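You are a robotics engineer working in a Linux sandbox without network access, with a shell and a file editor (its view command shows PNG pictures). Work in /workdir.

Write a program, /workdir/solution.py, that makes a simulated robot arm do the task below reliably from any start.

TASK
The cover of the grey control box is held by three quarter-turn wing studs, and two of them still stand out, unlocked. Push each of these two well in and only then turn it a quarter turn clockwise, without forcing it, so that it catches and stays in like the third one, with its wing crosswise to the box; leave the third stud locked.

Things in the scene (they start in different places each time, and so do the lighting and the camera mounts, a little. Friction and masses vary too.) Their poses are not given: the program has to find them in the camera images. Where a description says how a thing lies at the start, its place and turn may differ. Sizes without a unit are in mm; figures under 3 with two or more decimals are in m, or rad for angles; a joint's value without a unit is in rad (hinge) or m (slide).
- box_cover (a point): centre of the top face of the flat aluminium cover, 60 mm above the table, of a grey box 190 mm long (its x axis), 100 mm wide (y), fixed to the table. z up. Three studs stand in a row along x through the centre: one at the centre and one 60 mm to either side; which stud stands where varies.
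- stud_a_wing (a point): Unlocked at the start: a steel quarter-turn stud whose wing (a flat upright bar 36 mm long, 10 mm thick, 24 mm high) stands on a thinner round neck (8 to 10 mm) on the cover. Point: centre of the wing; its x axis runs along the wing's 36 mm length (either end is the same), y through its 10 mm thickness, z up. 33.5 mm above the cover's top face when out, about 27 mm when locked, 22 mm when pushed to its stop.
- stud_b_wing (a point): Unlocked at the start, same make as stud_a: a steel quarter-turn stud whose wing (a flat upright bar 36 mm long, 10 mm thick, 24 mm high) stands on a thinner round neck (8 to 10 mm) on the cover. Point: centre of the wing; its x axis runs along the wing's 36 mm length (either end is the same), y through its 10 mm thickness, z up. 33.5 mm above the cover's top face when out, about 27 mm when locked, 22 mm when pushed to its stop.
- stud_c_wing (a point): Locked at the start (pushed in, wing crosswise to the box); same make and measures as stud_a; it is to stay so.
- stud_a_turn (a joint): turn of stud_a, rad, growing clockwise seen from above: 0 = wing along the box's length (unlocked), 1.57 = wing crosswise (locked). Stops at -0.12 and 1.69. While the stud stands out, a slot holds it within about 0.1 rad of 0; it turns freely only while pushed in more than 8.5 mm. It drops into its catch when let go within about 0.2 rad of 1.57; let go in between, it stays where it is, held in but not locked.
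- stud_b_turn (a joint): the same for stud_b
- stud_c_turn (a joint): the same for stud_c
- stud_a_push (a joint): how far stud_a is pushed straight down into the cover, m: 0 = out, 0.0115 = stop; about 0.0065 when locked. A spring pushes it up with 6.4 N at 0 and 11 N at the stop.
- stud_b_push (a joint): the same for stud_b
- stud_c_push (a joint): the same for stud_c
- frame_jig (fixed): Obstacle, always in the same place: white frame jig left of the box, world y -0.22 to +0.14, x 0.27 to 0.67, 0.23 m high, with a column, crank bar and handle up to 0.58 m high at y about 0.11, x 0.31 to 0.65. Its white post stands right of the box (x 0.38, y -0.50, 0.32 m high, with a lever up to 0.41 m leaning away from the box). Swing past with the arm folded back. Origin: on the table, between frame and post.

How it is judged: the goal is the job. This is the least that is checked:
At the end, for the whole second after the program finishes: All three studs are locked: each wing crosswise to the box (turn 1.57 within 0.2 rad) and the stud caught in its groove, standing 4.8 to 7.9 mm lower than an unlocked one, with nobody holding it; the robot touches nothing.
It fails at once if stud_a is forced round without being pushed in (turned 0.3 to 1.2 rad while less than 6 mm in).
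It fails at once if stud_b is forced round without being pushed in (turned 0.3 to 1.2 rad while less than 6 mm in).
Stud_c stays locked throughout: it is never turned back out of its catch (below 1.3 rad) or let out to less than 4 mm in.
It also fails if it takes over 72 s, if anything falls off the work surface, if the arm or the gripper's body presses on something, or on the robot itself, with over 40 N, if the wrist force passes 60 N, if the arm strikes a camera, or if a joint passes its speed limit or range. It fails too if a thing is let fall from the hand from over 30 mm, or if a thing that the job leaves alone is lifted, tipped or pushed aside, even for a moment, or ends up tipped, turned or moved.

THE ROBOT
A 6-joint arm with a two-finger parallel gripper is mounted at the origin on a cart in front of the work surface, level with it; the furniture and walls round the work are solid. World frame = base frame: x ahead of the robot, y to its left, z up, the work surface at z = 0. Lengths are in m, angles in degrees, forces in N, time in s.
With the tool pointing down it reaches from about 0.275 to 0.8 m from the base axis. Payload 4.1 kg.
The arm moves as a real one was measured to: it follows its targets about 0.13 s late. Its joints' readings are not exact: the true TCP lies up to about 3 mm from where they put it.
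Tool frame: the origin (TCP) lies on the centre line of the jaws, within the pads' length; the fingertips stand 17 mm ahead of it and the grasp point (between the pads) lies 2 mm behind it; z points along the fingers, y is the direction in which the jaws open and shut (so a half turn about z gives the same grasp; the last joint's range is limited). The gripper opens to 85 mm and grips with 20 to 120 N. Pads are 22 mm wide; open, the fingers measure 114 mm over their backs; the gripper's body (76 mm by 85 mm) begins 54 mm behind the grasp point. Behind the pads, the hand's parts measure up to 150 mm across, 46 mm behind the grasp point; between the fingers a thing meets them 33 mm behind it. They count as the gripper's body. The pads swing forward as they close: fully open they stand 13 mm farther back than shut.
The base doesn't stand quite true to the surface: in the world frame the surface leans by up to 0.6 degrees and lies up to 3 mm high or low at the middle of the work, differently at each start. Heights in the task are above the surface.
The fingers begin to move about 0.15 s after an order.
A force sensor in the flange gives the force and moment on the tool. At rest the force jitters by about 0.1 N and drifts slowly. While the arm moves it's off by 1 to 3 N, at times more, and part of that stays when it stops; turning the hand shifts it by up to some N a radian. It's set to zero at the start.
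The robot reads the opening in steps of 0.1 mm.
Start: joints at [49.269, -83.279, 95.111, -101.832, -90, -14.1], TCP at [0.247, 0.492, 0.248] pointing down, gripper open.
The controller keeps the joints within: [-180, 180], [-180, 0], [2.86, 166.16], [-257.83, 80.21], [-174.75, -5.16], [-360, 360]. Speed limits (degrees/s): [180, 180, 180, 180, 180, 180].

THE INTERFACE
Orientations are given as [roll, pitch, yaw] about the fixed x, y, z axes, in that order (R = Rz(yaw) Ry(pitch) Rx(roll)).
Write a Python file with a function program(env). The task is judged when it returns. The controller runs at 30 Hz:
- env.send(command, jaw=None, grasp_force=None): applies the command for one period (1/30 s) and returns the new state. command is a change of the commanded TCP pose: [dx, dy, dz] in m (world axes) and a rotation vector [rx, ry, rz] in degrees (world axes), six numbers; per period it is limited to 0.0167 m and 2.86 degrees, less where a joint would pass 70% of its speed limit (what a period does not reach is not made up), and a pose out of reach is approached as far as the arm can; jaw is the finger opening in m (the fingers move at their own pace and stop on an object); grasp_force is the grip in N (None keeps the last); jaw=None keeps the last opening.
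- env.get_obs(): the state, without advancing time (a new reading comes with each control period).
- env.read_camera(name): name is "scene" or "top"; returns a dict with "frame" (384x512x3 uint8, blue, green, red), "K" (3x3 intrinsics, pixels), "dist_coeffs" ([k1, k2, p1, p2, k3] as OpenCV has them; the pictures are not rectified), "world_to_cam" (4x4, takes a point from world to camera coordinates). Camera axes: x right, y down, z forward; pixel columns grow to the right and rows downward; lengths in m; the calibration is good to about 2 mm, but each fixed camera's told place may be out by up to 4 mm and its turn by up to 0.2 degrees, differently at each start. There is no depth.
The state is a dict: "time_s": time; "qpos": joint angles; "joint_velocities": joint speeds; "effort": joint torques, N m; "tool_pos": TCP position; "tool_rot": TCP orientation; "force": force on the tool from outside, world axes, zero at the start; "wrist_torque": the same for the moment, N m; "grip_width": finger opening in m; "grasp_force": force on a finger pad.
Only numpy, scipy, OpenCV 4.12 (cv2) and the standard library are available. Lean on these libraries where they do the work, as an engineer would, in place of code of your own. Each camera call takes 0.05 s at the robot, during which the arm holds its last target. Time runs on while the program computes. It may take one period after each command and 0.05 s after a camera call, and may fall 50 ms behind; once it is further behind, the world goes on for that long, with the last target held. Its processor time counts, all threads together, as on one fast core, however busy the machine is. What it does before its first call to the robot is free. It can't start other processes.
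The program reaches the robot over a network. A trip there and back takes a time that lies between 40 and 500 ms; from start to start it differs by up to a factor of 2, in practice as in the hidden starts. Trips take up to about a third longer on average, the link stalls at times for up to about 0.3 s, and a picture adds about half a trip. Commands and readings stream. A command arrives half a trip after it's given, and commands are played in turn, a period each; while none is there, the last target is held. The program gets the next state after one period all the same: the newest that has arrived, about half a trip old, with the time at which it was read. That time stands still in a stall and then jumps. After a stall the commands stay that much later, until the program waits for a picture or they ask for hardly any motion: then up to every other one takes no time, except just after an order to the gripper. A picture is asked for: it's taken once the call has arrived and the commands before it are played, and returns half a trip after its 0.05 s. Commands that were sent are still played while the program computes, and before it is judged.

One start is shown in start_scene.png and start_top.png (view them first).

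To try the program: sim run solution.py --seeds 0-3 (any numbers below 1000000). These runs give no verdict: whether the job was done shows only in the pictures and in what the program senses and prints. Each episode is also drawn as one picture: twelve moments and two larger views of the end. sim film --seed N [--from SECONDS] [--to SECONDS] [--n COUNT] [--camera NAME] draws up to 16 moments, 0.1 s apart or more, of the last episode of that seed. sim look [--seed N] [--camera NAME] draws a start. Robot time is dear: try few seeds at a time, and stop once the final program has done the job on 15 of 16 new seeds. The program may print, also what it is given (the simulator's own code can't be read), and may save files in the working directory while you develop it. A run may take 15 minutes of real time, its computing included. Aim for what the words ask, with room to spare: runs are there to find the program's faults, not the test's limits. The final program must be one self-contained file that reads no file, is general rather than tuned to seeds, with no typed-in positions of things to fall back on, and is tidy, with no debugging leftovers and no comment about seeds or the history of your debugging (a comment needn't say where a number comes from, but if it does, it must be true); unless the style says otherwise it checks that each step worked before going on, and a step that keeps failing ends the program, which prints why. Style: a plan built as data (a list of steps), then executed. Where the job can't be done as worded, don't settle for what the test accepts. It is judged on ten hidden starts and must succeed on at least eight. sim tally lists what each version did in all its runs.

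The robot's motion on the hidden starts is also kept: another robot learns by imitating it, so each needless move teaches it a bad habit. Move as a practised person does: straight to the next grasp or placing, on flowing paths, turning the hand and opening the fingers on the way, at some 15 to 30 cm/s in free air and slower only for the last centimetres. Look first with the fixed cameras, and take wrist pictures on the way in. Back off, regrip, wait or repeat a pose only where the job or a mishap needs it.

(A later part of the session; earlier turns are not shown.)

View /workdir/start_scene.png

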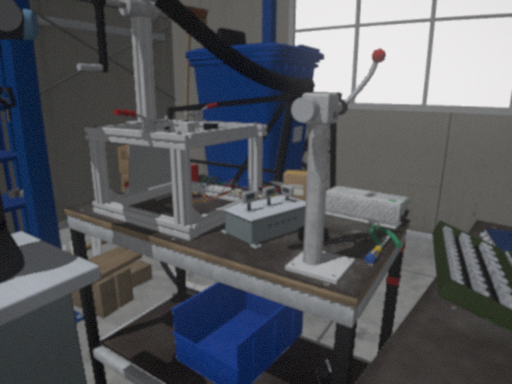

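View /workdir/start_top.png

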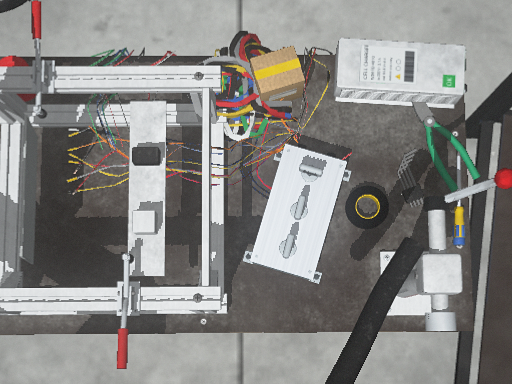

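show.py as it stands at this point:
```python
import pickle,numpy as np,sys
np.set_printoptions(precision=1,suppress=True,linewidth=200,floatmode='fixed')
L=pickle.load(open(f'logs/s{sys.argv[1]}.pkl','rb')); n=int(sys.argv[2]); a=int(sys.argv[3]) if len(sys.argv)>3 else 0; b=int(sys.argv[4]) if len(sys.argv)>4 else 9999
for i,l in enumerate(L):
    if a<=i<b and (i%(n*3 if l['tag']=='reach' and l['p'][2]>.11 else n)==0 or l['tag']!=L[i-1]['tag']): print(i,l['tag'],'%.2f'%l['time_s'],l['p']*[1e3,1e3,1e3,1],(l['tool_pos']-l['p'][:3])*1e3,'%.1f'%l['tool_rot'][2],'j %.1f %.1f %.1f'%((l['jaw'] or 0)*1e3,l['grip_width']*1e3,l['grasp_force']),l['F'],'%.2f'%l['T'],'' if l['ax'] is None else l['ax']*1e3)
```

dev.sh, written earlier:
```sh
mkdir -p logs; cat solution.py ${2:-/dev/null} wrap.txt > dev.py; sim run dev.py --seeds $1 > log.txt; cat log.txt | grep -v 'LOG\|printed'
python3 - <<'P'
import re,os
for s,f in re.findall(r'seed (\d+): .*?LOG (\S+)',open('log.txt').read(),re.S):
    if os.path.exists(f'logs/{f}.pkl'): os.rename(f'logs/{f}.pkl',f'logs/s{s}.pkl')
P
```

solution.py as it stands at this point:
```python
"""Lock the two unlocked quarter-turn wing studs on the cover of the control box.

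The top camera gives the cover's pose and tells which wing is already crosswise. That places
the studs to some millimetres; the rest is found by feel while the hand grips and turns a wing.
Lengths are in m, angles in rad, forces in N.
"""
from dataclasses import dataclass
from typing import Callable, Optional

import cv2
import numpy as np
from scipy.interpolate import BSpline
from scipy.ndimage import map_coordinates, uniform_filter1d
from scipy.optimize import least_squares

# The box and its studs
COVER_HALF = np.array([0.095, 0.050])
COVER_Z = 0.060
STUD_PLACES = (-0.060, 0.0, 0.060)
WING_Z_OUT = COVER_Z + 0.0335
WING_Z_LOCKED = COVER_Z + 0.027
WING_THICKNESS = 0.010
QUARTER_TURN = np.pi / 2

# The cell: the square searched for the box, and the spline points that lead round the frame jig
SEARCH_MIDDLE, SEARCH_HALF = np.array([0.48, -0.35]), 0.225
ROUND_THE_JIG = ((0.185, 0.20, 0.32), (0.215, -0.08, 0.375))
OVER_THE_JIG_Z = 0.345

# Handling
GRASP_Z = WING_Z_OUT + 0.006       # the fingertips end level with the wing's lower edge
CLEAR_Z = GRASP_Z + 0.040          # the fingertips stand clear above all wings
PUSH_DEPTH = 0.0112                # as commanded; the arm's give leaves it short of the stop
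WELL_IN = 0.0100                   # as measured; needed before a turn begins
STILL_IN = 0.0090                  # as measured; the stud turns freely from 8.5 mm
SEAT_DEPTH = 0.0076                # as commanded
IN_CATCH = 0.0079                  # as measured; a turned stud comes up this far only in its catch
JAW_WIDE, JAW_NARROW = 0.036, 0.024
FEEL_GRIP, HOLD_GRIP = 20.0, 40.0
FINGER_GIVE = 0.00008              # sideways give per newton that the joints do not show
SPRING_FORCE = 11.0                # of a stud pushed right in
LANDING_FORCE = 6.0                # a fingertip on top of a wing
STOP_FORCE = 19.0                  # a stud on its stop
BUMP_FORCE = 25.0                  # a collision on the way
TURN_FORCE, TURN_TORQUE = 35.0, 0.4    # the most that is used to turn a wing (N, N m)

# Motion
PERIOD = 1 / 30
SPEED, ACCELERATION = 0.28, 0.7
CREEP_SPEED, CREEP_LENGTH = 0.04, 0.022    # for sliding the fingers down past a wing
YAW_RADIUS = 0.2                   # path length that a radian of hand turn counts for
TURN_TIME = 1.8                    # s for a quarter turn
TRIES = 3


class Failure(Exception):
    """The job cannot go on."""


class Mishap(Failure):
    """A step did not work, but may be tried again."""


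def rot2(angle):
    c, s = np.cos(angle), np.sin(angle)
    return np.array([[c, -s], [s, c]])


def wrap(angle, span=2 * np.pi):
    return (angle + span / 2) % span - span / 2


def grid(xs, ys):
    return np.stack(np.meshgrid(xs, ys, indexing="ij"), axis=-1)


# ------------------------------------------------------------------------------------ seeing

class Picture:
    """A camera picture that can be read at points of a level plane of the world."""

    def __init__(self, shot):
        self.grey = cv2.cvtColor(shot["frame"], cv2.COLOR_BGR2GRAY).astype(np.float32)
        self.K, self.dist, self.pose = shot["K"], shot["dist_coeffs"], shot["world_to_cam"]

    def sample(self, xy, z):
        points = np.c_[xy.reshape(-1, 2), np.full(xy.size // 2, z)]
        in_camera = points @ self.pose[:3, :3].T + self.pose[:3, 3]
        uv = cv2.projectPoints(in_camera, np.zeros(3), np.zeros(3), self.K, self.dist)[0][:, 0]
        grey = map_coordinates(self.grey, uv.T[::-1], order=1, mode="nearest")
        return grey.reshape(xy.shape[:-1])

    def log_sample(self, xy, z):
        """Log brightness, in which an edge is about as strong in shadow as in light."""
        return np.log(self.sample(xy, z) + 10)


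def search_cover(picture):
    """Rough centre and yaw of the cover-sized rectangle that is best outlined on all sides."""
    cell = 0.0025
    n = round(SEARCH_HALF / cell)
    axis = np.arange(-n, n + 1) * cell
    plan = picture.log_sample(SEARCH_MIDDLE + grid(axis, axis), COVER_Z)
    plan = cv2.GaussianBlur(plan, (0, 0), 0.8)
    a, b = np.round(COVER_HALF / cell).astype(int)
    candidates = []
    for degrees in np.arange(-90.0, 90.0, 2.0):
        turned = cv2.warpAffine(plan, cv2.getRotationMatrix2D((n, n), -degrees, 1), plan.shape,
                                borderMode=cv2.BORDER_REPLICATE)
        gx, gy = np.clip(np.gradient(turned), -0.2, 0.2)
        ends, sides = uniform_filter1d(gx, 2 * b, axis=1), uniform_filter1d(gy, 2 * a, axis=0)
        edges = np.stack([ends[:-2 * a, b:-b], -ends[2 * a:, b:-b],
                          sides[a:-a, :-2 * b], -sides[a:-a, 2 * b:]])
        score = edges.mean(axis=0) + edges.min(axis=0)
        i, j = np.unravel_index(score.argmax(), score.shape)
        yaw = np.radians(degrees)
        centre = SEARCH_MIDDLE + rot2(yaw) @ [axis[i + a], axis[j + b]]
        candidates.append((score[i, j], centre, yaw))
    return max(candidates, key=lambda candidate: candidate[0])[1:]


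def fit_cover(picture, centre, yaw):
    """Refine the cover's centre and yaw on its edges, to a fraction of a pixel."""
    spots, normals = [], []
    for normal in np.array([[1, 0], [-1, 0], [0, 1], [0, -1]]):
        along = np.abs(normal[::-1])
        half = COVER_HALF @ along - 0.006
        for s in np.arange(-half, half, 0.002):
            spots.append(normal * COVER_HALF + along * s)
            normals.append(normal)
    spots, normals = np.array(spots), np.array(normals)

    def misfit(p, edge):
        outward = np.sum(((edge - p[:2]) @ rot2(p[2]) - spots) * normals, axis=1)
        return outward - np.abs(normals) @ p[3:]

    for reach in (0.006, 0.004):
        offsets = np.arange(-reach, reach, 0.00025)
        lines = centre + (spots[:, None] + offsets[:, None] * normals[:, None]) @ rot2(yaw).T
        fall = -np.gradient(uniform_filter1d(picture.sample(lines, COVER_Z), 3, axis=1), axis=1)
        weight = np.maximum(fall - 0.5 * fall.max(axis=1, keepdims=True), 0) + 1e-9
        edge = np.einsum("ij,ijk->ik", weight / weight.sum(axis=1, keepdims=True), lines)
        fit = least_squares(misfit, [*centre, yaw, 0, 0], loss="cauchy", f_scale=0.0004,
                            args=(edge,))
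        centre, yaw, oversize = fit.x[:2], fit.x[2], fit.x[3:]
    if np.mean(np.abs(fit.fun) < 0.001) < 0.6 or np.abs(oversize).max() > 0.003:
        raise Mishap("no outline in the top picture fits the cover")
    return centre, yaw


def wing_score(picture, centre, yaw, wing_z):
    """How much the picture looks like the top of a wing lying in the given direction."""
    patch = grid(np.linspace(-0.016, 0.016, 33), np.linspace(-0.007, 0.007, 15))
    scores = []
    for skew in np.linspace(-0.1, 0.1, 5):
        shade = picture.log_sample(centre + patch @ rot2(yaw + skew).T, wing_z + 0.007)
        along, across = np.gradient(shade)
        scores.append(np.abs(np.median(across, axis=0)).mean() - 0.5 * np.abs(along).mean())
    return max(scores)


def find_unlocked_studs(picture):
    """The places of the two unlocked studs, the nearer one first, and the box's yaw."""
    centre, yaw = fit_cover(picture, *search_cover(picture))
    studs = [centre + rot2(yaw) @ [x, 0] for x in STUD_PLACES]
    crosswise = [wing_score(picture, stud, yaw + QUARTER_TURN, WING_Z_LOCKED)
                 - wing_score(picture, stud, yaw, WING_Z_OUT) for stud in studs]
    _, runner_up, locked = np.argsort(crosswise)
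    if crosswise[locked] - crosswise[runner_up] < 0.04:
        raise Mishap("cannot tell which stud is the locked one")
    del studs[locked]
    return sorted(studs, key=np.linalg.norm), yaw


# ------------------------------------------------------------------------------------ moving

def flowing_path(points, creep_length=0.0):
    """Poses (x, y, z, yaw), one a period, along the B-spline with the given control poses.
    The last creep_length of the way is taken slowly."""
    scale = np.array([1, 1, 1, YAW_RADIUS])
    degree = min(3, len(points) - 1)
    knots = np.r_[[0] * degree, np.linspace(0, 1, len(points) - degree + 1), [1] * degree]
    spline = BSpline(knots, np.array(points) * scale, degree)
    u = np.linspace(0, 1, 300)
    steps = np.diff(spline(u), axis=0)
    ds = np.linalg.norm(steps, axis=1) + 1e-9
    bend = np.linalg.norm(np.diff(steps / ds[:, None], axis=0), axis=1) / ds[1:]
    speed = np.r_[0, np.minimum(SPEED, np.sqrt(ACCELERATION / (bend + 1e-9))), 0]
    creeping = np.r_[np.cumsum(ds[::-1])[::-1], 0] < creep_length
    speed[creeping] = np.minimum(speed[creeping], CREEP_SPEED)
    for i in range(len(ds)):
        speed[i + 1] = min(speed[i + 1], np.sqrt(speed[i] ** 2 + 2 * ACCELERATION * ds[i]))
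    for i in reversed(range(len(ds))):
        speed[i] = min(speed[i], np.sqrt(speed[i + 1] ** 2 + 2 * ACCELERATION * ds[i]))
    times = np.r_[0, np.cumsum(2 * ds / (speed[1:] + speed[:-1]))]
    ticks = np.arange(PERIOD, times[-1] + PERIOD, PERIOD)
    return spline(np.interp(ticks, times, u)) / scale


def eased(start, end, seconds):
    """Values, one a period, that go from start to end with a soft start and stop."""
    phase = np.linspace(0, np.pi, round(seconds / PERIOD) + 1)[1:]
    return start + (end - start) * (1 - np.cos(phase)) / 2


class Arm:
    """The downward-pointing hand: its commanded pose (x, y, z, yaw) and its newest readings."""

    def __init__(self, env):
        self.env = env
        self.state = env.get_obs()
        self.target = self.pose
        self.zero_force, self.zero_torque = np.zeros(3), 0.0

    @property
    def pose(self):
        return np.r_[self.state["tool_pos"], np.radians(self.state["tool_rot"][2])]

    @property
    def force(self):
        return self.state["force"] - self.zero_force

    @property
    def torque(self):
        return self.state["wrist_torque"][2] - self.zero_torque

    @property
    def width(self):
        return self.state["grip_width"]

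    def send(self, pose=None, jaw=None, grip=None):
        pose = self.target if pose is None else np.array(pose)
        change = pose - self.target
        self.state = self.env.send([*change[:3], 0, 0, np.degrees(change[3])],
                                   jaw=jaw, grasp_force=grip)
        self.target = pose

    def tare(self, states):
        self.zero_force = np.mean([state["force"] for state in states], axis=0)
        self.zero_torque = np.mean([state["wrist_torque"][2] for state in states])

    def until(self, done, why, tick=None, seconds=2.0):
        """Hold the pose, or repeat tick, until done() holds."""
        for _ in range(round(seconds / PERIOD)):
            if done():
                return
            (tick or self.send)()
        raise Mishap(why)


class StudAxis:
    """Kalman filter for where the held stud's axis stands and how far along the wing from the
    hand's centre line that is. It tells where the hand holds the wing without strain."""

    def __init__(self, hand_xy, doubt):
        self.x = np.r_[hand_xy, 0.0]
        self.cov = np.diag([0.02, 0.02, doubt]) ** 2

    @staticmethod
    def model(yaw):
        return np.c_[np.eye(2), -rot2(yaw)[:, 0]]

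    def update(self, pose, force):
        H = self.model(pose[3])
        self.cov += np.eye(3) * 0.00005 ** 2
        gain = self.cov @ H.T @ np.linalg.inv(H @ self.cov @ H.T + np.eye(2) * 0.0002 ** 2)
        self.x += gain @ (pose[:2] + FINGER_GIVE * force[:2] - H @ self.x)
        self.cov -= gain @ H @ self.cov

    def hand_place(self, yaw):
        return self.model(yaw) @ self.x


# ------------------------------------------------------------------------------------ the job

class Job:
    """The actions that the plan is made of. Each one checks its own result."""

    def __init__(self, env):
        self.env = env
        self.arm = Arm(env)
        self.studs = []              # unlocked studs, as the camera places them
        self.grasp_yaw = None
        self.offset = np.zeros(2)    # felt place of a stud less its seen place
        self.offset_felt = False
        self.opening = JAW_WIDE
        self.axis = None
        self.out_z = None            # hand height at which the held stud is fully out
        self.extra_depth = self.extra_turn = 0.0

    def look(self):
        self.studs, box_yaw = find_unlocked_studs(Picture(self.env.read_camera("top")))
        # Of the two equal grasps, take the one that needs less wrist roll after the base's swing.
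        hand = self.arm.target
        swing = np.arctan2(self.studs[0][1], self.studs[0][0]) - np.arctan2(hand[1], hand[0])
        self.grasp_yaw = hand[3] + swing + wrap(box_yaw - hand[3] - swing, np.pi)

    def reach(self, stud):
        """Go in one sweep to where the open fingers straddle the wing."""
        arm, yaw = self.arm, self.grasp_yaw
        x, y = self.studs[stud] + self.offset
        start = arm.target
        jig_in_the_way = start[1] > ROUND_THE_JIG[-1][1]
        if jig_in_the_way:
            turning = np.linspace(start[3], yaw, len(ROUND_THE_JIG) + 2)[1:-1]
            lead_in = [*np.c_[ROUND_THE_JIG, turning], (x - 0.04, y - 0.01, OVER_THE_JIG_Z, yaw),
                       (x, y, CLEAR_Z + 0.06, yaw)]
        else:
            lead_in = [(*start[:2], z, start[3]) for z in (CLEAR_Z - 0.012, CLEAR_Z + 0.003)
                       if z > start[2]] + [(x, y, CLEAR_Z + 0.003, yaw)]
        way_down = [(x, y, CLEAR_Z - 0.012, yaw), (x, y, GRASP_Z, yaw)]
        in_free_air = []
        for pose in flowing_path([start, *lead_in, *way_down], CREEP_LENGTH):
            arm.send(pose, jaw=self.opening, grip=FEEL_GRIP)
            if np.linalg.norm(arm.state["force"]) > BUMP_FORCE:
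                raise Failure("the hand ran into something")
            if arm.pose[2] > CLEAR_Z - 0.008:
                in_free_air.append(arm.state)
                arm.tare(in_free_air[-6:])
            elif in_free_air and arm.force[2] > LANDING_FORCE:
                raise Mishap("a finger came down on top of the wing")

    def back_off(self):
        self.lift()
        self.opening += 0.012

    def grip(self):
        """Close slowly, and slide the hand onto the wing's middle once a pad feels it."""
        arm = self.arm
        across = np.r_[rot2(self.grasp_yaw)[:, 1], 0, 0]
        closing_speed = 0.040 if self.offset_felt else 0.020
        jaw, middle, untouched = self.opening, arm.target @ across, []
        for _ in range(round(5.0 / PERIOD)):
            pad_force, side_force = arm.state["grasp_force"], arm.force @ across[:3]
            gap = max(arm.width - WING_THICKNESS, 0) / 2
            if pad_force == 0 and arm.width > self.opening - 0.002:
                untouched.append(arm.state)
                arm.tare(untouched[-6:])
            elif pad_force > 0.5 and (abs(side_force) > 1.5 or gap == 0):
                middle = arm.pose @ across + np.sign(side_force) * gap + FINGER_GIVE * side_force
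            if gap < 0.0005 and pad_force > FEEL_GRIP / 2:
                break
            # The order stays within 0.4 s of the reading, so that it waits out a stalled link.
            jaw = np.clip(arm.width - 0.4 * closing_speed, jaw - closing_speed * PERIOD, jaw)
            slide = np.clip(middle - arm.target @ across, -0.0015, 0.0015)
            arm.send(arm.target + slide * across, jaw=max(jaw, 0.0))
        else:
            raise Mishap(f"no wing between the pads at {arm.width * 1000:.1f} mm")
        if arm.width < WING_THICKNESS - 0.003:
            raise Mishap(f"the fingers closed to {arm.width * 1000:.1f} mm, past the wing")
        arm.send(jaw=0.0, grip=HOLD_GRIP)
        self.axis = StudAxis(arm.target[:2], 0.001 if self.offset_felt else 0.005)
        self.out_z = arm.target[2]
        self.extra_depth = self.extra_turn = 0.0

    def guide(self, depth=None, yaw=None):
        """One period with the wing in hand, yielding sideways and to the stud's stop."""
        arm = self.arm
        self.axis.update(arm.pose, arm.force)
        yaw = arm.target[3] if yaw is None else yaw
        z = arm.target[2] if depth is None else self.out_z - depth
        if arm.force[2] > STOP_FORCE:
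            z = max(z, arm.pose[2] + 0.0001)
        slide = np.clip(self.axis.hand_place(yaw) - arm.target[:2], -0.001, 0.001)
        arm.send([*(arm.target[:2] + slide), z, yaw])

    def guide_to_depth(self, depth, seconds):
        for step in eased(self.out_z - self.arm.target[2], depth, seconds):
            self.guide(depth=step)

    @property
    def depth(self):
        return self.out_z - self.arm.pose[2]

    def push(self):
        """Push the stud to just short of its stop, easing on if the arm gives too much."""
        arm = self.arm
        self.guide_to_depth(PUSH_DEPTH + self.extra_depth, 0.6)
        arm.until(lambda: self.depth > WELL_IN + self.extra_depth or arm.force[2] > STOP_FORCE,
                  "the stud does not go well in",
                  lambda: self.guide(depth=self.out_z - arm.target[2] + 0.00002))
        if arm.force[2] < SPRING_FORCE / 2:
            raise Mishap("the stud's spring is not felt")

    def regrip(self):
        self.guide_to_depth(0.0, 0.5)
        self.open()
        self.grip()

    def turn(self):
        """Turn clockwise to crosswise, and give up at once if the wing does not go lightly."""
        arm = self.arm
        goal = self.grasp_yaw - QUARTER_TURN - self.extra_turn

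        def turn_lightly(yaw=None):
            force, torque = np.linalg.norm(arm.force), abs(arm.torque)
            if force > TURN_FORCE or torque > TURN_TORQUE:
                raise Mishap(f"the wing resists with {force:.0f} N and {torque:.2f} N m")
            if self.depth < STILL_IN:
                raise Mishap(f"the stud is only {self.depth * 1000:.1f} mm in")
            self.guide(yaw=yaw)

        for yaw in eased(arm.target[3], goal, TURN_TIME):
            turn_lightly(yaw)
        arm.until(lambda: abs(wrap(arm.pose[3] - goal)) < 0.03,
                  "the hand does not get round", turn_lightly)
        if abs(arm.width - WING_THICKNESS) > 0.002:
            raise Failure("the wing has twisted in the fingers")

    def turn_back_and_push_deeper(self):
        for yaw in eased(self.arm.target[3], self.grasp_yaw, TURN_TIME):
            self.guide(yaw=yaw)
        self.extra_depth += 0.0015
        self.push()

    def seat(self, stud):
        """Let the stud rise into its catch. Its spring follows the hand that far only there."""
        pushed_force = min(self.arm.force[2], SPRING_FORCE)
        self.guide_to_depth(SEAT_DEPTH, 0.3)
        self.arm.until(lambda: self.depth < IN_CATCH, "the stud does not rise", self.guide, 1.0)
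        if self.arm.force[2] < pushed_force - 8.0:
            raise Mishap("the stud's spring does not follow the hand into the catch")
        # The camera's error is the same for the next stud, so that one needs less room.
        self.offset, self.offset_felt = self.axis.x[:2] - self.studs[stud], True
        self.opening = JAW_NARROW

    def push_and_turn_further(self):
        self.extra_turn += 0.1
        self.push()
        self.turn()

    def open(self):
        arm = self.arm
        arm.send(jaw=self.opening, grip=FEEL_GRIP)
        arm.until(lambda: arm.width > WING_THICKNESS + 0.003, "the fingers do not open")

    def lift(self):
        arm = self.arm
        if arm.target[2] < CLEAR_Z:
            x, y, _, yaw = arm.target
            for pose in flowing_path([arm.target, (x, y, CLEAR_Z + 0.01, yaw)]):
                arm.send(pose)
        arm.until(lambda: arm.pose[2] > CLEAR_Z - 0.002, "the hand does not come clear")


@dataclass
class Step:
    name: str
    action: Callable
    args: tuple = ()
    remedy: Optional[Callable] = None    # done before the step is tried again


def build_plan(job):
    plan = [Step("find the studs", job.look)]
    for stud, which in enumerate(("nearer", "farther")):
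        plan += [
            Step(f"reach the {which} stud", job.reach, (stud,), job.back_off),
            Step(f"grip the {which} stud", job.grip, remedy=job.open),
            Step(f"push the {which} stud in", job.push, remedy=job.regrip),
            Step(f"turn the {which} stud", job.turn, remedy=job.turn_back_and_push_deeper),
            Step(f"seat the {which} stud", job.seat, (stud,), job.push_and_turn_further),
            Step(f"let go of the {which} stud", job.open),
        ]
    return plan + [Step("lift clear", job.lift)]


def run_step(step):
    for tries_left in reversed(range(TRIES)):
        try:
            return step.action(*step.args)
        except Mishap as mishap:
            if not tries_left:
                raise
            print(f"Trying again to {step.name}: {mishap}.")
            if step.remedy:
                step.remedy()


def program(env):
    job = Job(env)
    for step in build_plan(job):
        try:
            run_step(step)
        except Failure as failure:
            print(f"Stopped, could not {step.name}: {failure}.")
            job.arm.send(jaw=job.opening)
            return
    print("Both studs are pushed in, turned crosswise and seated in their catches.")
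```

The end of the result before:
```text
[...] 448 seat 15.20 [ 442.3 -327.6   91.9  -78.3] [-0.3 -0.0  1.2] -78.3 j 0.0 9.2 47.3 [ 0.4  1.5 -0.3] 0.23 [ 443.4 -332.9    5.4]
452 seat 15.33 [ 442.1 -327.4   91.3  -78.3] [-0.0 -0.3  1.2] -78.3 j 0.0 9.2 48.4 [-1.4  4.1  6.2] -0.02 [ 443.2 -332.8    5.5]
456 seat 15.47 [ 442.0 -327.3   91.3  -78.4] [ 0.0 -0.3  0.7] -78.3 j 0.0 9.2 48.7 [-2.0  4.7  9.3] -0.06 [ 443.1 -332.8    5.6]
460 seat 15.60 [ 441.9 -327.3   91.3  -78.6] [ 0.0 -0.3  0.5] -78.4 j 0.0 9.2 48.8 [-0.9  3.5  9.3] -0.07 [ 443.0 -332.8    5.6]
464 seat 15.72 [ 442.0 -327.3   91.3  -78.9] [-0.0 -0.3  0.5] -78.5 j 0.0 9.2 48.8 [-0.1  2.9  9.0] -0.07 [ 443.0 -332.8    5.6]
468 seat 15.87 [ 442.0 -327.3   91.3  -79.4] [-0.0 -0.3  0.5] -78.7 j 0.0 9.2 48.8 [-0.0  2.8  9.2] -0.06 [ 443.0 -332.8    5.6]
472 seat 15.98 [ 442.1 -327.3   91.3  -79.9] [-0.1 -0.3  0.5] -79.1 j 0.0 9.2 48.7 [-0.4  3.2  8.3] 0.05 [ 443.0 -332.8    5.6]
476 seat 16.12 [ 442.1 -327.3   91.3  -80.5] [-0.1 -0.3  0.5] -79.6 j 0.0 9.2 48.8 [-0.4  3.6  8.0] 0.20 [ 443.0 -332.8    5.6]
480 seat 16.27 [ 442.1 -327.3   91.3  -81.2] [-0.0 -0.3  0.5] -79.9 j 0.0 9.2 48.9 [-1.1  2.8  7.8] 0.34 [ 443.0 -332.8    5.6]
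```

```bash
cd /workdir; python3 - <<'E'
s=open('solution.py').read()
def R(a,b,n=1):
    global s
    assert s.count(a)==n,a
    s=s.replace(a,b)
R("self.extra_depth = self.extra_turn = 0.0","self.extra_turn = 0.0",2)
R("PUSH_DEPTH + self.extra_depth","PUSH_DEPTH")
R("WELL_IN + self.extra_depth","WELL_IN")
R('''                  "the stud does not go well in",
                  lambda: self.guide(depth=self.out_z - arm.target[2] + 0.00002))
''','''                  "the stud does not go well in", lambda: self.ease_in(0.0006))
''')
R('''    @property
    def depth(self):
        return self.out_z - self.arm.pose[2]
''','''    def ease_in(self, speed):
        self.guide(depth=self.out_z - self.arm.target[2] + speed * PERIOD)

    @property
    def depth(self):
        return self.out_z - self.arm.pose[2]

    def push_to_stop(self):
        """Take the depth anew from the stud's stop, in case the wing has slid in the fingers."""
        arm = self.arm
        arm.until(lambda: arm.force[2] > SPRING_FORCE + 4.0, "the stud's stop is not felt",
                  lambda: self.ease_in(0.002), 6.0)
        self.out_z = arm.pose[2] + STOP_DEPTH
        self.guide_to_depth(PUSH_DEPTH, 0.4)
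''')
R('''                raise Mishap(f"the stud is only {self.depth * 1000:.1f} mm in")
''','''                raise Mishap(f"the stud is only {self.depth * 1000:.1f} mm in")
            if arm.force[2] < 1.0:
                raise Mishap("the stud rides on its ledge and no longer on the hand")
''')
R('''        for yaw in eased(arm.target[3], goal, TURN_TIME):
''','''        for yaw in eased_turn(arm.target[3], goal):
''')
R("eased(self.arm.target[3], self.grasp_yaw, TURN_TIME)","eased_turn(self.arm.target[3], self.grasp_yaw)")
R('''        self.extra_depth += 0.0015
        self.push()
''','''        self.push_to_stop()
''')
R('''        self.extra_turn += 0.1
        self.push()
''','''        self.extra_turn += 0.05
        self.push_to_stop()
''')
R('''class Arm:''','''def eased_turn(start, end):
    return eased(start, end, max(TURN_TIME * np.sqrt(abs(end - start) / QUARTER_TURN), 0.3))


class Arm:''')
R("QUARTER_TURN = np","STOP_DEPTH = 0.0115\nQUARTER_TURN = np")
open('solution.py','w').write(s)
E
(echo "ERR=(0,0); PROBE=True"; cat stress_t.txt; cat <<'E'
_g=Job.grip; N=[0]
def grip(s):
    _g(s); N[0]+=1
    if N[0]==1: s.out_z+=.003
    if N[0]==2: s.extra_turn=-.26
Job.grip=grip
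E
) > st.txt; bash dev.sh 4 st.txt; python3 show.py 4 6 230 900 | cut -c1-125
```

```text
seed 4: ran (40.48 s, 0.09 s of it while the program computed)
  peaks (forces smoothed over 0.04 s; joint_speed as a share of its limit): {'wrist_N': 20.04, 'joint_speed': 0.44}
    Trying again to turn the nearer stud: the stud rides on its ledge and no longer on the hand.
    Trying again to seat the farther stud: the stud does not rise.
    Trying again to seat the farther stud: the stud's spring does not follow the hand into the catch.
    true offset [5.33428306 1.41055503]
    wing top at TCP z 118.9
    wing top at TCP z 119.2
    wing top at TCP z 119.5
    Both studs are pushed in, turned crosswise and seated in their catches.
seed 4 drawn, picture: /workdir/pics/film_29_4.png
1 run
234 turn 8.07 [ 437.4 -334.5   91.1   14.7] [ 0.1 -0.2  0.6] 17.3 j 0.0 9.2 48.8 [-2.0  2.3  8.5] 0.03 [ 437.5 -334.5    0.1]
240 turn 8.27 [ 437.3 -334.0   91.1    6.9] [ 0.2 -0.5  0.5] 14.3 j 0.0 9.2 48.8 [-2.9  4.5  9.6] 0.04 [ 440.0 -333.6    2.7]
246 turn 8.46 [ 437.1 -332.0   91.1   -5.1] [ 0.3 -1.7  0.4] 7.0 j 0.0 9.2 48.7 [-3.7  4.1  8.8] 0.04 [ 443.3 -332.6    6.2]
252 turn 8.67 [ 437.4 -332.4   91.1   -8.6] [-0.1  0.1  0.1] -5.2 j 0.0 9.2 46.9 [ 4.1 -1.7 -2.5] -0.00 [ 441.6 -333.0    4.3
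258 turn 8.86 [ 437.4 -332.6   91.1   -3.0] [0.0 0.4 0.1] -8.1 j 0.0 9.2 47.7 [-0.9  1.5  1.9] -0.02 [ 442.4 -332.8    5.0]
264 turn 9.07 [ 437.3 -333.3   91.1    5.2] [-0.0  0.6  0.1] -2.7 j 0.0 9.2 47.6 [-0.6  0.0  1.3] -0.04 [ 442.4 -332.9    5.1
270 turn 9.26 [ 437.4 -334.1   91.1   12.9] [-0.0  0.6  0.3] 4.9 j 0.0 9.2 48.6 [-2.5  1.0  7.5] -0.01 [ 442.5 -332.9    5.2]
276 turn 9.46 [ 437.4 -334.4   91.1   17.1] [0.1 0.2 0.5] 12.5 j 0.0 9.2 48.8 [-2.5  1.2  9.4] 0.01 [ 442.3 -332.9    5.2]
282 turn 9.66 [ 437.4 -334.5   90.9   17.4] [ 0.1 -0.1  0.8] 16.7 j 0.0 9.2 48.8 [-1.0  1.5  9.0] 0.01 [ 442.4 -333.0    5.3]
288 turn 9.87 [ 437.4 -334.5   90.5   17.4] [ 0.1 -0.1  0.9] 17.4 j 0.0 9.2 48.8 [-1.8  1.3  9.1] 0.01 [ 442.4 -333.0    5.3]
294 turn 10.06 [ 437.3 -334.5   90.1   17.4] [ 0.2 -0.1  1.0] 17.4 j 0.0 9.2 48.9 [-2.2  2.3  8.8] 0.01 [ 442.4 -333.0    5.3
300 turn 10.26 [ 437.3 -334.5   89.7   17.4] [ 0.2 -0.2  1.0] 17.4 j 0.0 9.2 48.9 [-2.6  2.0  9.3] 0.01 [ 442.4 -332.9    5.3
306 turn 10.47 [ 437.3 -334.5   89.3   17.4] [ 0.2 -0.2  1.0] 17.4 j 0.0 9.2 48.9 [-2.8  1.8  9.9] -0.00 [ 442.4 -332.9    5.
312 turn 10.67 [ 437.3 -334.5   88.9   17.4] [ 0.2 -0.2  1.0] 17.4 j 0.0 9.2 48.9 [-2.4  2.2  9.9] 0.01 [ 442.4 -332.9    5.3
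318 turn 10.86 [ 437.3 -334.5   88.5   17.4] [ 0.2 -0.2  1.0] 17.4 j 0.0 9.2 48.9 [-2.5  2.3 10.0] 0.00 [ 442.4 -332.9    5.3
324 turn 11.06 [ 437.3 -334.5   88.1   17.4] [ 0.2 -0.2  1.0] 17.4 j 0.0 9.2 49.0 [-2.5  2.8 10.3] 0.01 [ 442.4 -332.9    5.3
330 turn 11.27 [ 437.3 -334.5   87.7   17.4] [ 0.2 -0.2  1.0] 17.4 j 0.0 9.2 49.0 [-2.4  2.6 10.6] 0.00 [ 442.4 -332.9    5.3
336 turn 11.47 [ 437.3 -334.5   87.3   17.4] [ 0.2 -0.2  1.0] 17.4 j 0.0 9.2 49.0 [-2.8  2.4 11.3] 0.00 [ 442.3 -332.9    5.3
342 turn 11.67 [ 437.3 -334.4   86.9   17.4] [ 0.2 -0.2  1.1] 17.4 j 0.0 9.2 49.4 [-3.1  3.9 12.9] 0.01 [ 442.3 -332.9    5.3
348 turn 11.87 [ 437.2 -334.4   87.1   17.4] [ 0.3 -0.3  0.8] 17.4 j 0.0 9.2 50.3 [-4.8  5.4 19.0] 0.02 [ 442.3 -332.8    5.3
354 turn 12.06 [ 437.2 -334.4   88.1   17.4] [ 0.2 -0.2 -0.1] 17.4 j 0.0 9.2 49.0 [-1.7  1.9  9.6] 0.01 [ 442.3 -332.8    5.3
360 turn 12.26 [ 437.3 -334.3   88.2   16.2] [ 0.2 -0.3  0.5] 17.4 j 0.0 9.2 49.0 [-1.2  2.9  9.6] 0.02 [ 442.4 -332.8    5.3
366 turn 12.47 [ 437.2 -333.8   88.2   10.0] [ 0.3 -0.7  0.6] 15.8 j 0.0 9.2 49.0 [-2.2  1.9  9.7] 0.03 [ 442.4 -332.9    5.3
372 turn 12.66 [ 437.1 -332.8   88.2   -0.7] [ 0.3 -1.2  0.6] 10.0 j 0.0 9.2 49.0 [-2.2  2.9 10.2] 0.03 [ 442.4 -332.8    5.3
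378 turn 12.87 [ 437.4 -331.4   88.2  -14.7] [-0.0 -1.5  0.6] -1.0 j 0.0 9.2 49.0 [-2.2  4.1  9.3] 0.01 [ 442.6 -332.8    5.4
384 turn 13.07 [ 438.0 -330.0   88.2  -30.2] [-0.4 -1.6  0.6] -14.9 j 0.0 9.2 48.9 [-1.6  3.9  9.8] 0.01 [ 442.7 -332.7    5.
390 turn 13.27 [ 438.9 -328.8   88.2  -45.4] [-0.8 -1.4  0.6] -30.3 j 0.0 9.2 48.9 [-1.5  4.4 10.9] -0.02 [ 442.8 -332.7    5
396 turn 13.46 [ 440.0 -327.9   88.2  -58.5] [-0.9 -1.2  0.6] -44.7 j 0.0 9.2 48.9 [-0.4  3.4  9.8] -0.03 [ 442.9 -332.7    5
402 turn 13.66 [ 440.8 -327.5   88.2  -67.8] [-0.8 -0.8  0.7] -57.8 j 0.0 9.2 48.9 [-1.5  3.7 10.1] -0.04 [ 442.9 -332.7    5
408 turn 13.87 [ 441.3 -327.4   88.2  -72.3] [-0.4 -0.4  0.7] -67.5 j 0.0 9.2 48.9 [-0.6  3.1  8.5] -0.05 [ 443.0 -332.7    5
413 seat 14.03 [ 441.3 -327.4   88.3  -72.6] [-0.1 -0.3  0.5] -71.6 j 0.0 9.2 48.9 [-0.7  3.3 10.8] -0.06 [ 443.0 -332.7    5
414 seat 14.07 [ 441.3 -327.4   88.7  -72.6] [-0.0 -0.3  0.2] -71.9 j 0.0 9.2 48.9 [-0.0  3.6 10.1] -0.05 [ 443.0 -332.7    5
420 seat 14.26 [ 441.4 -327.4   91.7  -72.6] [ 0.0 -0.3 -2.3] -72.6 j 0.0 9.2 48.8 [-0.2  3.9  8.7] -0.06 [ 443.0 -332.8    5
426 open 14.46 [ 441.4 -327.4   91.8  -72.6] [ 0.0 -0.3  0.1] -72.6 j 24.0 9.2 48.7 [-0.1  3.3  8.4] -0.07 [ 443.0 -332.7    
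432 open 14.66 [ 441.4 -327.4   91.8  -72.6] [ 0.1 -0.3  0.5] -72.6 j 0.0 9.2 48.7 [0.5 3.3 8.2] -0.06 [ 443.0 -332.7    5.6]
435 reach 14.77 [ 441.4 -327.4   92.5  -72.6] [ 0.0 -0.0 -0.5] -72.6 j 24.0 22.5 0.0 [ 3.6  1.2 -0.7] -0.04 [ 443.0 -332.7   
438 reach 14.87 [ 441.4 -327.4   98.1  -72.6] [-0.0  0.0 -6.2] -72.6 j 24.0 24.0 0.0 [ 3.6  1.3 -0.3] -0.05 [ 443.0 -332.7   
450 reach 15.27 [ 447.1 -326.2  136.5  -63.9] [ -4.6  -1.2 -13.2] -71.0 j 24.0 24.0 0.0 [2.9 1.5 0.3] -0.06 [ 443.0 -332.7   
468 reach 15.87 [ 477.5 -319.7  141.3  -17.4] [-10.3  -2.2   0.1] -33.1 j 24.0 24.0 0.0 [ 1.1 -1.3  0.8] 0.01 [ 443.0 -332.7 
486 reach 16.47 [ 499.9 -314.9  121.7   16.8] [-5.8 -1.3 14.8] 7.8 j 24.0 24.0 0.0 [-1.4 -0.4  1.5] 0.02 [ 443.0 -332.7    5.
498 reach 16.87 [ 500.3 -314.8  105.8   17.4] [-0.2 -0.0 10.6] 17.1 j 24.0 24.0 0.0 [-0.1  0.4 -0.3] 0.01 [ 443.0 -332.7    5
504 reach 17.07 [ 500.3 -314.8   99.5   17.4] [-0.0 -0.0  9.0] 17.4 j 24.0 24.0 0.0 [0.8 0.8 0.3] -0.00 [ 443.0 -332.7    5.6
505 grip 17.10 [ 500.3 -314.8   99.5   17.4] [-0.0 -0.0  7.7] 17.4 j 22.7 24.0 0.0 [-0.7 -0.9 -0.6] 0.00 [ 443.0 -332.7    5.
510 grip 17.26 [ 500.3 -314.8   99.5   17.4] [-0.0  0.0  1.8] 17.4 j 16.0 24.0 0.0 [ 0.3 -0.3 -0.8] -0.00 [ 443.0 -332.7    5
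516 grip 17.46 [ 500.3 -314.8   99.5   17.4] [-0.0  0.0  0.1] 17.4 j 8.0 20.3 0.0 [ 0.0 -0.2  0.3] -0.00 [ 443.0 -332.7    5.
522 grip 17.67 [ 500.3 -314.8   99.5   17.4] [ 0.0 -0.0  0.0] 17.4 j 0.0 12.1 0.0 [0.7 0.6 0.1] 0.01 [ 443.0 -332.7    5.6]
526 push 17.79 [ 500.4 -314.6   99.4   17.4] [-0.0 -0.1  0.1] 17.4 j 0.0 9.6 21.1 [0.4 1.5 0.8] 0.00 [ 500.4 -314.6   -0.0]
528 push 17.86 [ 500.4 -314.6   98.7   17.4] [-0.0 -0.1  0.8] 17.4 j 0.0 9.6 21.1 [0.2 1.2 1.1] 0.00 [ 500.4 -314.6   -0.0]
534 push 18.07 [ 500.3 -314.6   93.9   17.4] [ 0.1 -0.1  5.6] 17.4 j 0.0 9.2 48.2 [-2.0  2.2  6.6] -0.00 [ 500.3 -314.6    0.
540 push 18.26 [ 500.2 -314.6   89.1   17.4] [ 0.2 -0.1  7.3] 17.4 j 0.0 9.2 48.4 [-2.9  1.1  6.7] 0.01 [ 500.3 -314.5    0.0
546 push 18.47 [ 500.1 -314.6   88.2   17.4] [ 0.2 -0.1  2.8] 17.4 j 0.0 9.2 48.7 [-3.8  2.4  9.5] -0.00 [ 500.2 -314.6    0.
551 turn 18.63 [ 500.0 -314.6   88.2   17.3] [ 0.2 -0.1  1.0] 17.4 j 0.0 9.2 48.8 [-3.5  1.9 10.4] 0.00 [ 500.2 -314.6    0.2
552 turn 18.67 [ 500.0 -314.6   88.2   17.1] [ 0.3 -0.2  0.9] 17.4 j 0.0 9.2 48.8 [-3.6  2.1 10.3] 0.00 [ 500.2 -314.6    0.2
558 turn 18.86 [ 500.0 -314.6   88.2   12.6] [ 0.2 -0.2  0.7] 16.9 j 0.0 9.2 48.8 [-3.3  1.6 10.3] 0.00 [ 500.2 -314.6    0.2
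564 turn 19.07 [ 500.0 -314.6   88.2    3.3] [ 0.2 -0.2  0.7] 12.2 j 0.0 9.2 48.7 [-2.4  2.4 10.1] 0.00 [ 500.2 -314.6    0.1
570 turn 19.27 [ 500.1 -314.6   88.2   -9.5] [ 0.2 -0.2  0.7] 3.0 j 0.0 9.2 48.8 [-2.1  1.4  9.3] 0.00 [ 500.1 -314.6    0.0]
576 turn 19.47 [ 500.1 -314.7   88.2  -23.8] [ 0.2 -0.2  0.7] -9.6 j 0.0 9.2 48.8 [-2.4  3.0 10.0] -0.00 [ 500.0 -314.6   -0.
582 turn 19.67 [ 500.0 -314.7   88.2  -37.5] [ 0.2 -0.2  0.7] -23.8 j 0.0 9.2 48.8 [-1.4  2.9 11.3] -0.02 [ 499.9 -314.7   -0
588 turn 19.87 [ 500.0 -314.8   88.2  -48.7] [ 0.2 -0.2  0.7] -37.4 j 0.0 9.2 48.8 [-1.3  3.2 10.6] -0.02 [ 499.9 -314.7   -0
594 turn 20.07 [ 500.1 -314.8   88.2  -55.8] [ 0.1 -0.3  0.7] -48.5 j 0.0 9.2 48.8 [-1.0  3.6 11.2] -0.04 [ 500.0 -314.7   -0
600 turn 20.26 [ 500.1 -314.7   88.2  -57.7] [ 0.1 -0.3  0.7] -55.3 j 0.0 9.2 48.8 [-1.1  4.2 10.4] -0.04 [ 500.1 -314.7   -0
603 seat 20.37 [ 500.1 -314.7   88.3  -57.7] [ 0.1 -0.3  0.6] -57.0 j 0.0 9.2 48.8 [-0.9  3.9 10.3] -0.04 [ 500.1 -314.7   -0
606 seat 20.47 [ 500.1 -314.7   89.7  -57.7] [ 0.1 -0.3 -0.8] -57.5 j 0.0 9.2 48.7 [-0.8  4.8 10.8] -0.05 [ 500.1 -314.6   -0
612 seat 20.67 [ 500.1 -314.7   91.9  -57.7] [ 0.1 -0.3 -1.4] -57.7 j 0.0 9.2 48.6 [-1.0  3.7  9.0] -0.04 [ 500.1 -314.6   -0
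618 seat 20.86 [ 500.3 -314.9   91.9  -57.7] [-0.2  0.0 -0.4] -57.7 j 0.0 9.2 46.0 [ 5.4 -1.7 -7.7] -0.10 [ 500.2 -314.7   -0
624 seat 21.07 [ 500.4 -315.0   91.9  -57.7] [-0.3  0.0 -0.4] -57.7 j 0.0 9.2 46.2 [ 2.8 -0.2 -6.0] -0.10 [ 500.3 -314.8   -0
630 seat 21.26 [ 500.4 -314.9   91.9  -57.7] [-0.2 -0.0 -0.4] -57.7 j 0.0 9.2 46.2 [ 1.7  0.7 -5.3] -0.08 [ 500.2 -314.8   -0
636 seat 21.46 [ 500.3 -314.9   91.9  -57.7] [-0.2 -0.0 -0.4] -57.7 j 0.0 9.2 46.2 [ 2.3 -0.0 -5.9] -0.09 [ 500.2 -314.8   -0
642 seat 21.67 [ 500.4 -315.0   91.8  -57.7] [-0.2 -0.0 -0.3] -57.7 j 0.0 9.2 46.2 [ 2.1  0.0 -5.6] -0.10 [ 500.2 -314.8   -0
648 seat 21.86 [ 500.3 -315.0   91.4  -57.7] [-0.2 -0.1  0.1] -57.7 j 0.0 9.2 46.4 [ 1.8  1.3 -4.1] -0.08 [ 500.2 -314.8   -0
654 seat 22.07 [ 500.3 -314.9   91.0  -57.7] [-0.1 -0.1  0.3] -57.7 j 0.0 9.2 47.1 [0.4 2.1 1.3] -0.07 [ 500.2 -314.7   -0.2]
660 seat 22.27 [ 500.2 -314.8   90.6  -57.7] [ 0.0 -0.2  0.6] -57.7 j 0.0 9.2 47.8 [-0.6  3.3  5.2] -0.08 [ 500.1 -314.7   -0
666 seat 22.47 [ 500.1 -314.7   90.2  -57.7] [ 0.1 -0.3  0.9] -57.7 j 0.0 9.2 48.4 [-1.7  4.1  8.8] -0.05 [ 500.1 -314.7   -0
672 seat 22.66 [ 500.1 -314.7   89.8  -57.7] [ 0.1 -0.3  1.1] -57.7 j 0.0 9.2 48.5 [-1.6  3.9  9.4] -0.07 [ 500.1 -314.7   -0
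678 seat 22.86 [ 500.1 -314.7   89.4  -57.7] [ 0.1 -0.3  1.1] -57.7 j 0.0 9.2 48.5 [-1.2  3.5  9.3] -0.07 [ 500.1 -314.7   -0
684 seat 23.07 [ 500.1 -314.8   89.0  -57.7] [ 0.1 -0.3  1.1] -57.7 j 0.0 9.2 48.6 [-0.8  3.6  9.6] -0.05 [ 500.1 -314.7   -0
690 seat 23.26 [ 500.1 -314.7   88.6  -57.7] [ 0.1 -0.3  1.1] -57.7 j 0.0 9.2 48.6 [-1.6  3.3 10.8] -0.06 [ 500.0 -314.7   -0
696 seat 23.46 [ 500.0 -314.8   88.2  -57.7] [ 0.1 -0.3  1.1] -57.7 j 0.0 9.2 48.6 [-1.6  3.2 10.6] -0.05 [ 500.0 -314.7   -0
702 seat 23.66 [ 500.1 -314.8   87.8  -57.7] [ 0.1 -0.3  1.1] -57.7 j 0.0 9.2 48.6 [-1.5  3.5 10.3] -0.05 [ 500.0 -314.7   -0
708 seat 23.87 [ 500.0 -314.8   87.4  -57.7] [ 0.1 -0.3  1.1] -57.7 j 0.0 9.2 48.6 [-1.4  3.5 10.6] -0.04 [ 500.0 -314.7   -0
714 seat 24.07 [ 500.0 -314.8   87.0  -57.7] [ 0.1 -0.3  1.1] -57.7 j 0.0 9.2 48.6 [-1.3  3.9 11.3] -0.04 [ 500.0 -314.7   -0
720 seat 24.27 [ 500.0 -314.7   86.6  -57.7] [ 0.2 -0.3  1.3] -57.7 j 0.0 9.2 49.2 [-2.9  4.5 14.3] -0.05 [ 500.0 -314.7   -0
726 seat 24.47 [ 499.9 -314.6   87.2  -57.7] [ 0.3 -0.5  0.7] -57.7 j 0.0 9.2 49.9 [-3.9  5.9 18.6] -0.06 [ 499.9 -314.7    0
732 seat 24.67 [ 499.9 -314.7   88.2  -57.7] [ 0.1 -0.3 -0.1] -57.7 j 0.0 9.2 49.0 [-0.7  3.3 10.4] -0.07 [ 499.9 -314.7    0
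738 seat 24.87 [ 500.0 -314.7   88.2  -59.1] [ 0.1 -0.3  0.6] -57.7 j 0.0 9.2 49.0 [-0.8  3.2  9.4] -0.04 [ 500.0 -314.7   -0
744 seat 25.07 [ 500.1 -314.8   88.2  -60.6] [ 0.1 -0.3  0.7] -59.2 j 0.0 9.2 49.0 [-0.3  3.3  9.1] -0.04 [ 500.0 -314.7   -0
750 seat 25.27 [ 500.1 -314.7   90.9  -60.6] [ 0.0 -0.3 -1.9] -60.5 j 0.0 9.2 48.9 [-0.6  4.0  9.2] -0.04 [ 500.1 -314.7   -0
756 seat 25.46 [ 500.1 -314.7   91.8  -60.6] [ 0.1 -0.3 -0.5] -60.6 j 0.0 9.2 48.7 [-0.5  3.6  7.7] -0.04 [ 500.1 -314.7   -0
762 seat 25.66 [ 500.3 -314.9   91.5  -60.6] [-0.2 -0.0  0.3] -60.6 j 0.0 9.2 46.9 [ 3.5 -0.2 -2.6] -0.09 [ 500.3 -314.8   -0
768 seat 25.87 [ 500.3 -314.8   91.1  -60.6] [-0.1 -0.2  0.5] -60.6 j 0.0 9.2 47.6 [0.6 2.8 3.3] -0.08 [ 500.3 -314.7   -0.1]
774 seat 26.06 [ 500.2 -314.7   90.7  -60.6] [ 0.0 -0.3  0.8] -60.6 j 0.0 9.2 48.2 [-0.9  4.0  6.7] -0.08 [ 500.2 -314.7   -0
780 seat 26.27 [ 500.2 -314.7   90.3  -60.6] [ 0.1 -0.3  1.0] -60.6 j 0.0 9.2 48.5 [-0.8  3.8  9.1] -0.07 [ 500.2 -314.7   -0
786 seat 26.46 [ 500.2 -314.7   89.9  -60.6] [ 0.1 -0.3  1.1] -60.6 j 0.0 9.2 48.5 [-1.4  3.7  8.6] -0.06 [ 500.1 -314.7   -0
792 seat 26.66 [ 500.1 -314.7   89.5  -60.6] [ 0.1 -0.3  1.1] -60.6 j 0.0 9.2 48.5 [-0.9  3.8  8.9] -0.05 [ 500.1 -314.7   -0
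798 seat 26.86 [ 500.1 -314.7   89.1  -60.6] [ 0.1 -0.3  1.1] -60.6 j 0.0 9.2 48.5 [-1.3  3.5  9.7] -0.07 [ 500.1 -314.7    0
804 seat 27.06 [ 500.1 -314.7   88.7  -60.6] [ 0.1 -0.3  1.1] -60.6 j 0.0 9.2 48.6 [-1.6  4.0 10.1] -0.06 [ 500.1 -314.7    0
810 seat 27.27 [ 500.1 -314.7   88.3  -60.6] [ 0.1 -0.3  1.1] -60.6 j 0.0 9.2 48.6 [-0.7  4.0 10.6] -0.06 [ 500.1 -314.7    0
816 seat 27.47 [ 500.1 -314.7   87.9  -60.6] [ 0.1 -0.3  1.1] -60.6 j 0.0 9.2 48.6 [-1.1  3.7 10.7] -0.06 [ 500.1 -314.7   -0
822 seat 27.66 [ 500.1 -314.7   87.5  -60.6] [ 0.1 -0.3  1.1] -60.6 j 0.0 9.2 48.6 [-1.4  3.8 11.4] -0.06 [ 500.1 -314.7   -0
828 seat 27.86 [ 500.1 -314.8   87.1  -60.6] [ 0.1 -0.3  1.1] -60.6 j 0.0 9.2 48.6 [-1.0  3.9 10.9] -0.05 [ 500.1 -314.7   -0
834 seat 28.07 [ 500.0 -314.7   86.7  -60.6] [ 0.1 -0.3  1.2] -60.6 j 0.0 9.2 49.2 [-2.5  4.7 14.5] -0.06 [ 500.0 -314.7    0
840 seat 28.26 [ 499.9 -314.7   87.2  -60.6] [ 0.3 -0.4  0.7] -60.6 j 0.0 9.2 49.9 [-4.2  5.7 18.1] -0.04 [ 499.9 -314.7    0
846 seat 28.47 [ 500.0 -314.7   88.2  -60.6] [ 0.1 -0.3 -0.1] -60.6 j 0.0 9.2 49.0 [-0.4  3.1 10.5] -0.05 [ 500.0 -314.7    0
852 seat 28.66 [ 500.0 -314.8   88.2  -62.0] [ 0.1 -0.3  0.6] -60.6 j 0.0 9.2 49.0 [-0.9  3.4 10.1] -0.04 [ 500.0 -314.8   -0
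858 seat 28.87 [ 500.1 -314.8   88.2  -63.4] [ 0.1 -0.3  0.7] -62.1 j 0.0 9.2 49.0 [-0.9  3.5  9.8] -0.03 [ 500.1 -314.8   -0
864 seat 29.07 [ 500.0 -314.7   90.9  -63.4] [ 0.1 -0.3 -1.9] -63.3 j 0.0 9.2 48.9 [-0.4  4.8  9.1] -0.05 [ 500.0 -314.7    0
870 seat 29.27 [ 500.1 -314.7   91.8  -63.4] [ 0.1 -0.3 -0.3] -63.4 j 0.0 9.2 48.8 [-0.6  3.2  7.7] -0.04 [ 500.1 -314.7    0
872 open 29.32 [ 500.1 -314.7   91.8  -63.4] [ 0.1 -0.3  0.2] -63.4 j 24.0 9.2 48.3 [0.4 2.0 4.3] -0.07 [ 500.1 -314.7    0.0
876 open 29.46 [ 500.1 -314.7   91.8  -63.4] [ 0.1 -0.3  0.3] -63.4 j 0.0 9.2 47.8 [2.3 1.1 2.1] -0.08 [ 500.1 -314.7    0.0]
881 lift 29.62 [ 500.1 -314.7   92.2  -63.4] [ 0.0 -0.0 -0.3] -63.4 j 0.0 21.3 0.0 [ 2.4  2.2 -0.8] -0.05 [ 500.1 -314.7    0
882 lift 29.67 [ 500.1 -314.7   93.3  -63.4] [ 0.0  0.0 -1.5] -63.4 j 0.0 23.8 0.0 [ 2.3  1.5 -1.1] -0.05 [ 500.1 -314.7    0
888 lift 29.87 [ 500.1 -314.7  116.7  -63.4] [ -0.1   0.1 -22.2] -63.4 j 0.0 24.0 0.0 [ 3.2  1.6 -0.0] -0.05 [ 500.1 -314.7  
894 lift 30.06 [ 500.1 -314.7  145.4  -63.4] [ -0.0   0.0 -29.1] -63.4 j 0.0 24.0 0.0 [ 2.9  1.3 -0.8] -0.04 [ 500.1 -314.7  
899 audit 30.23 [ 500.1 -314.7  149.1  -63.4] [ 0.2 -0.2 -7.8] -63.4 j 0.0 24.0 0.0 [ 3.7  2.0 -0.4] -0.05 [ 500.1 -314.7
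```

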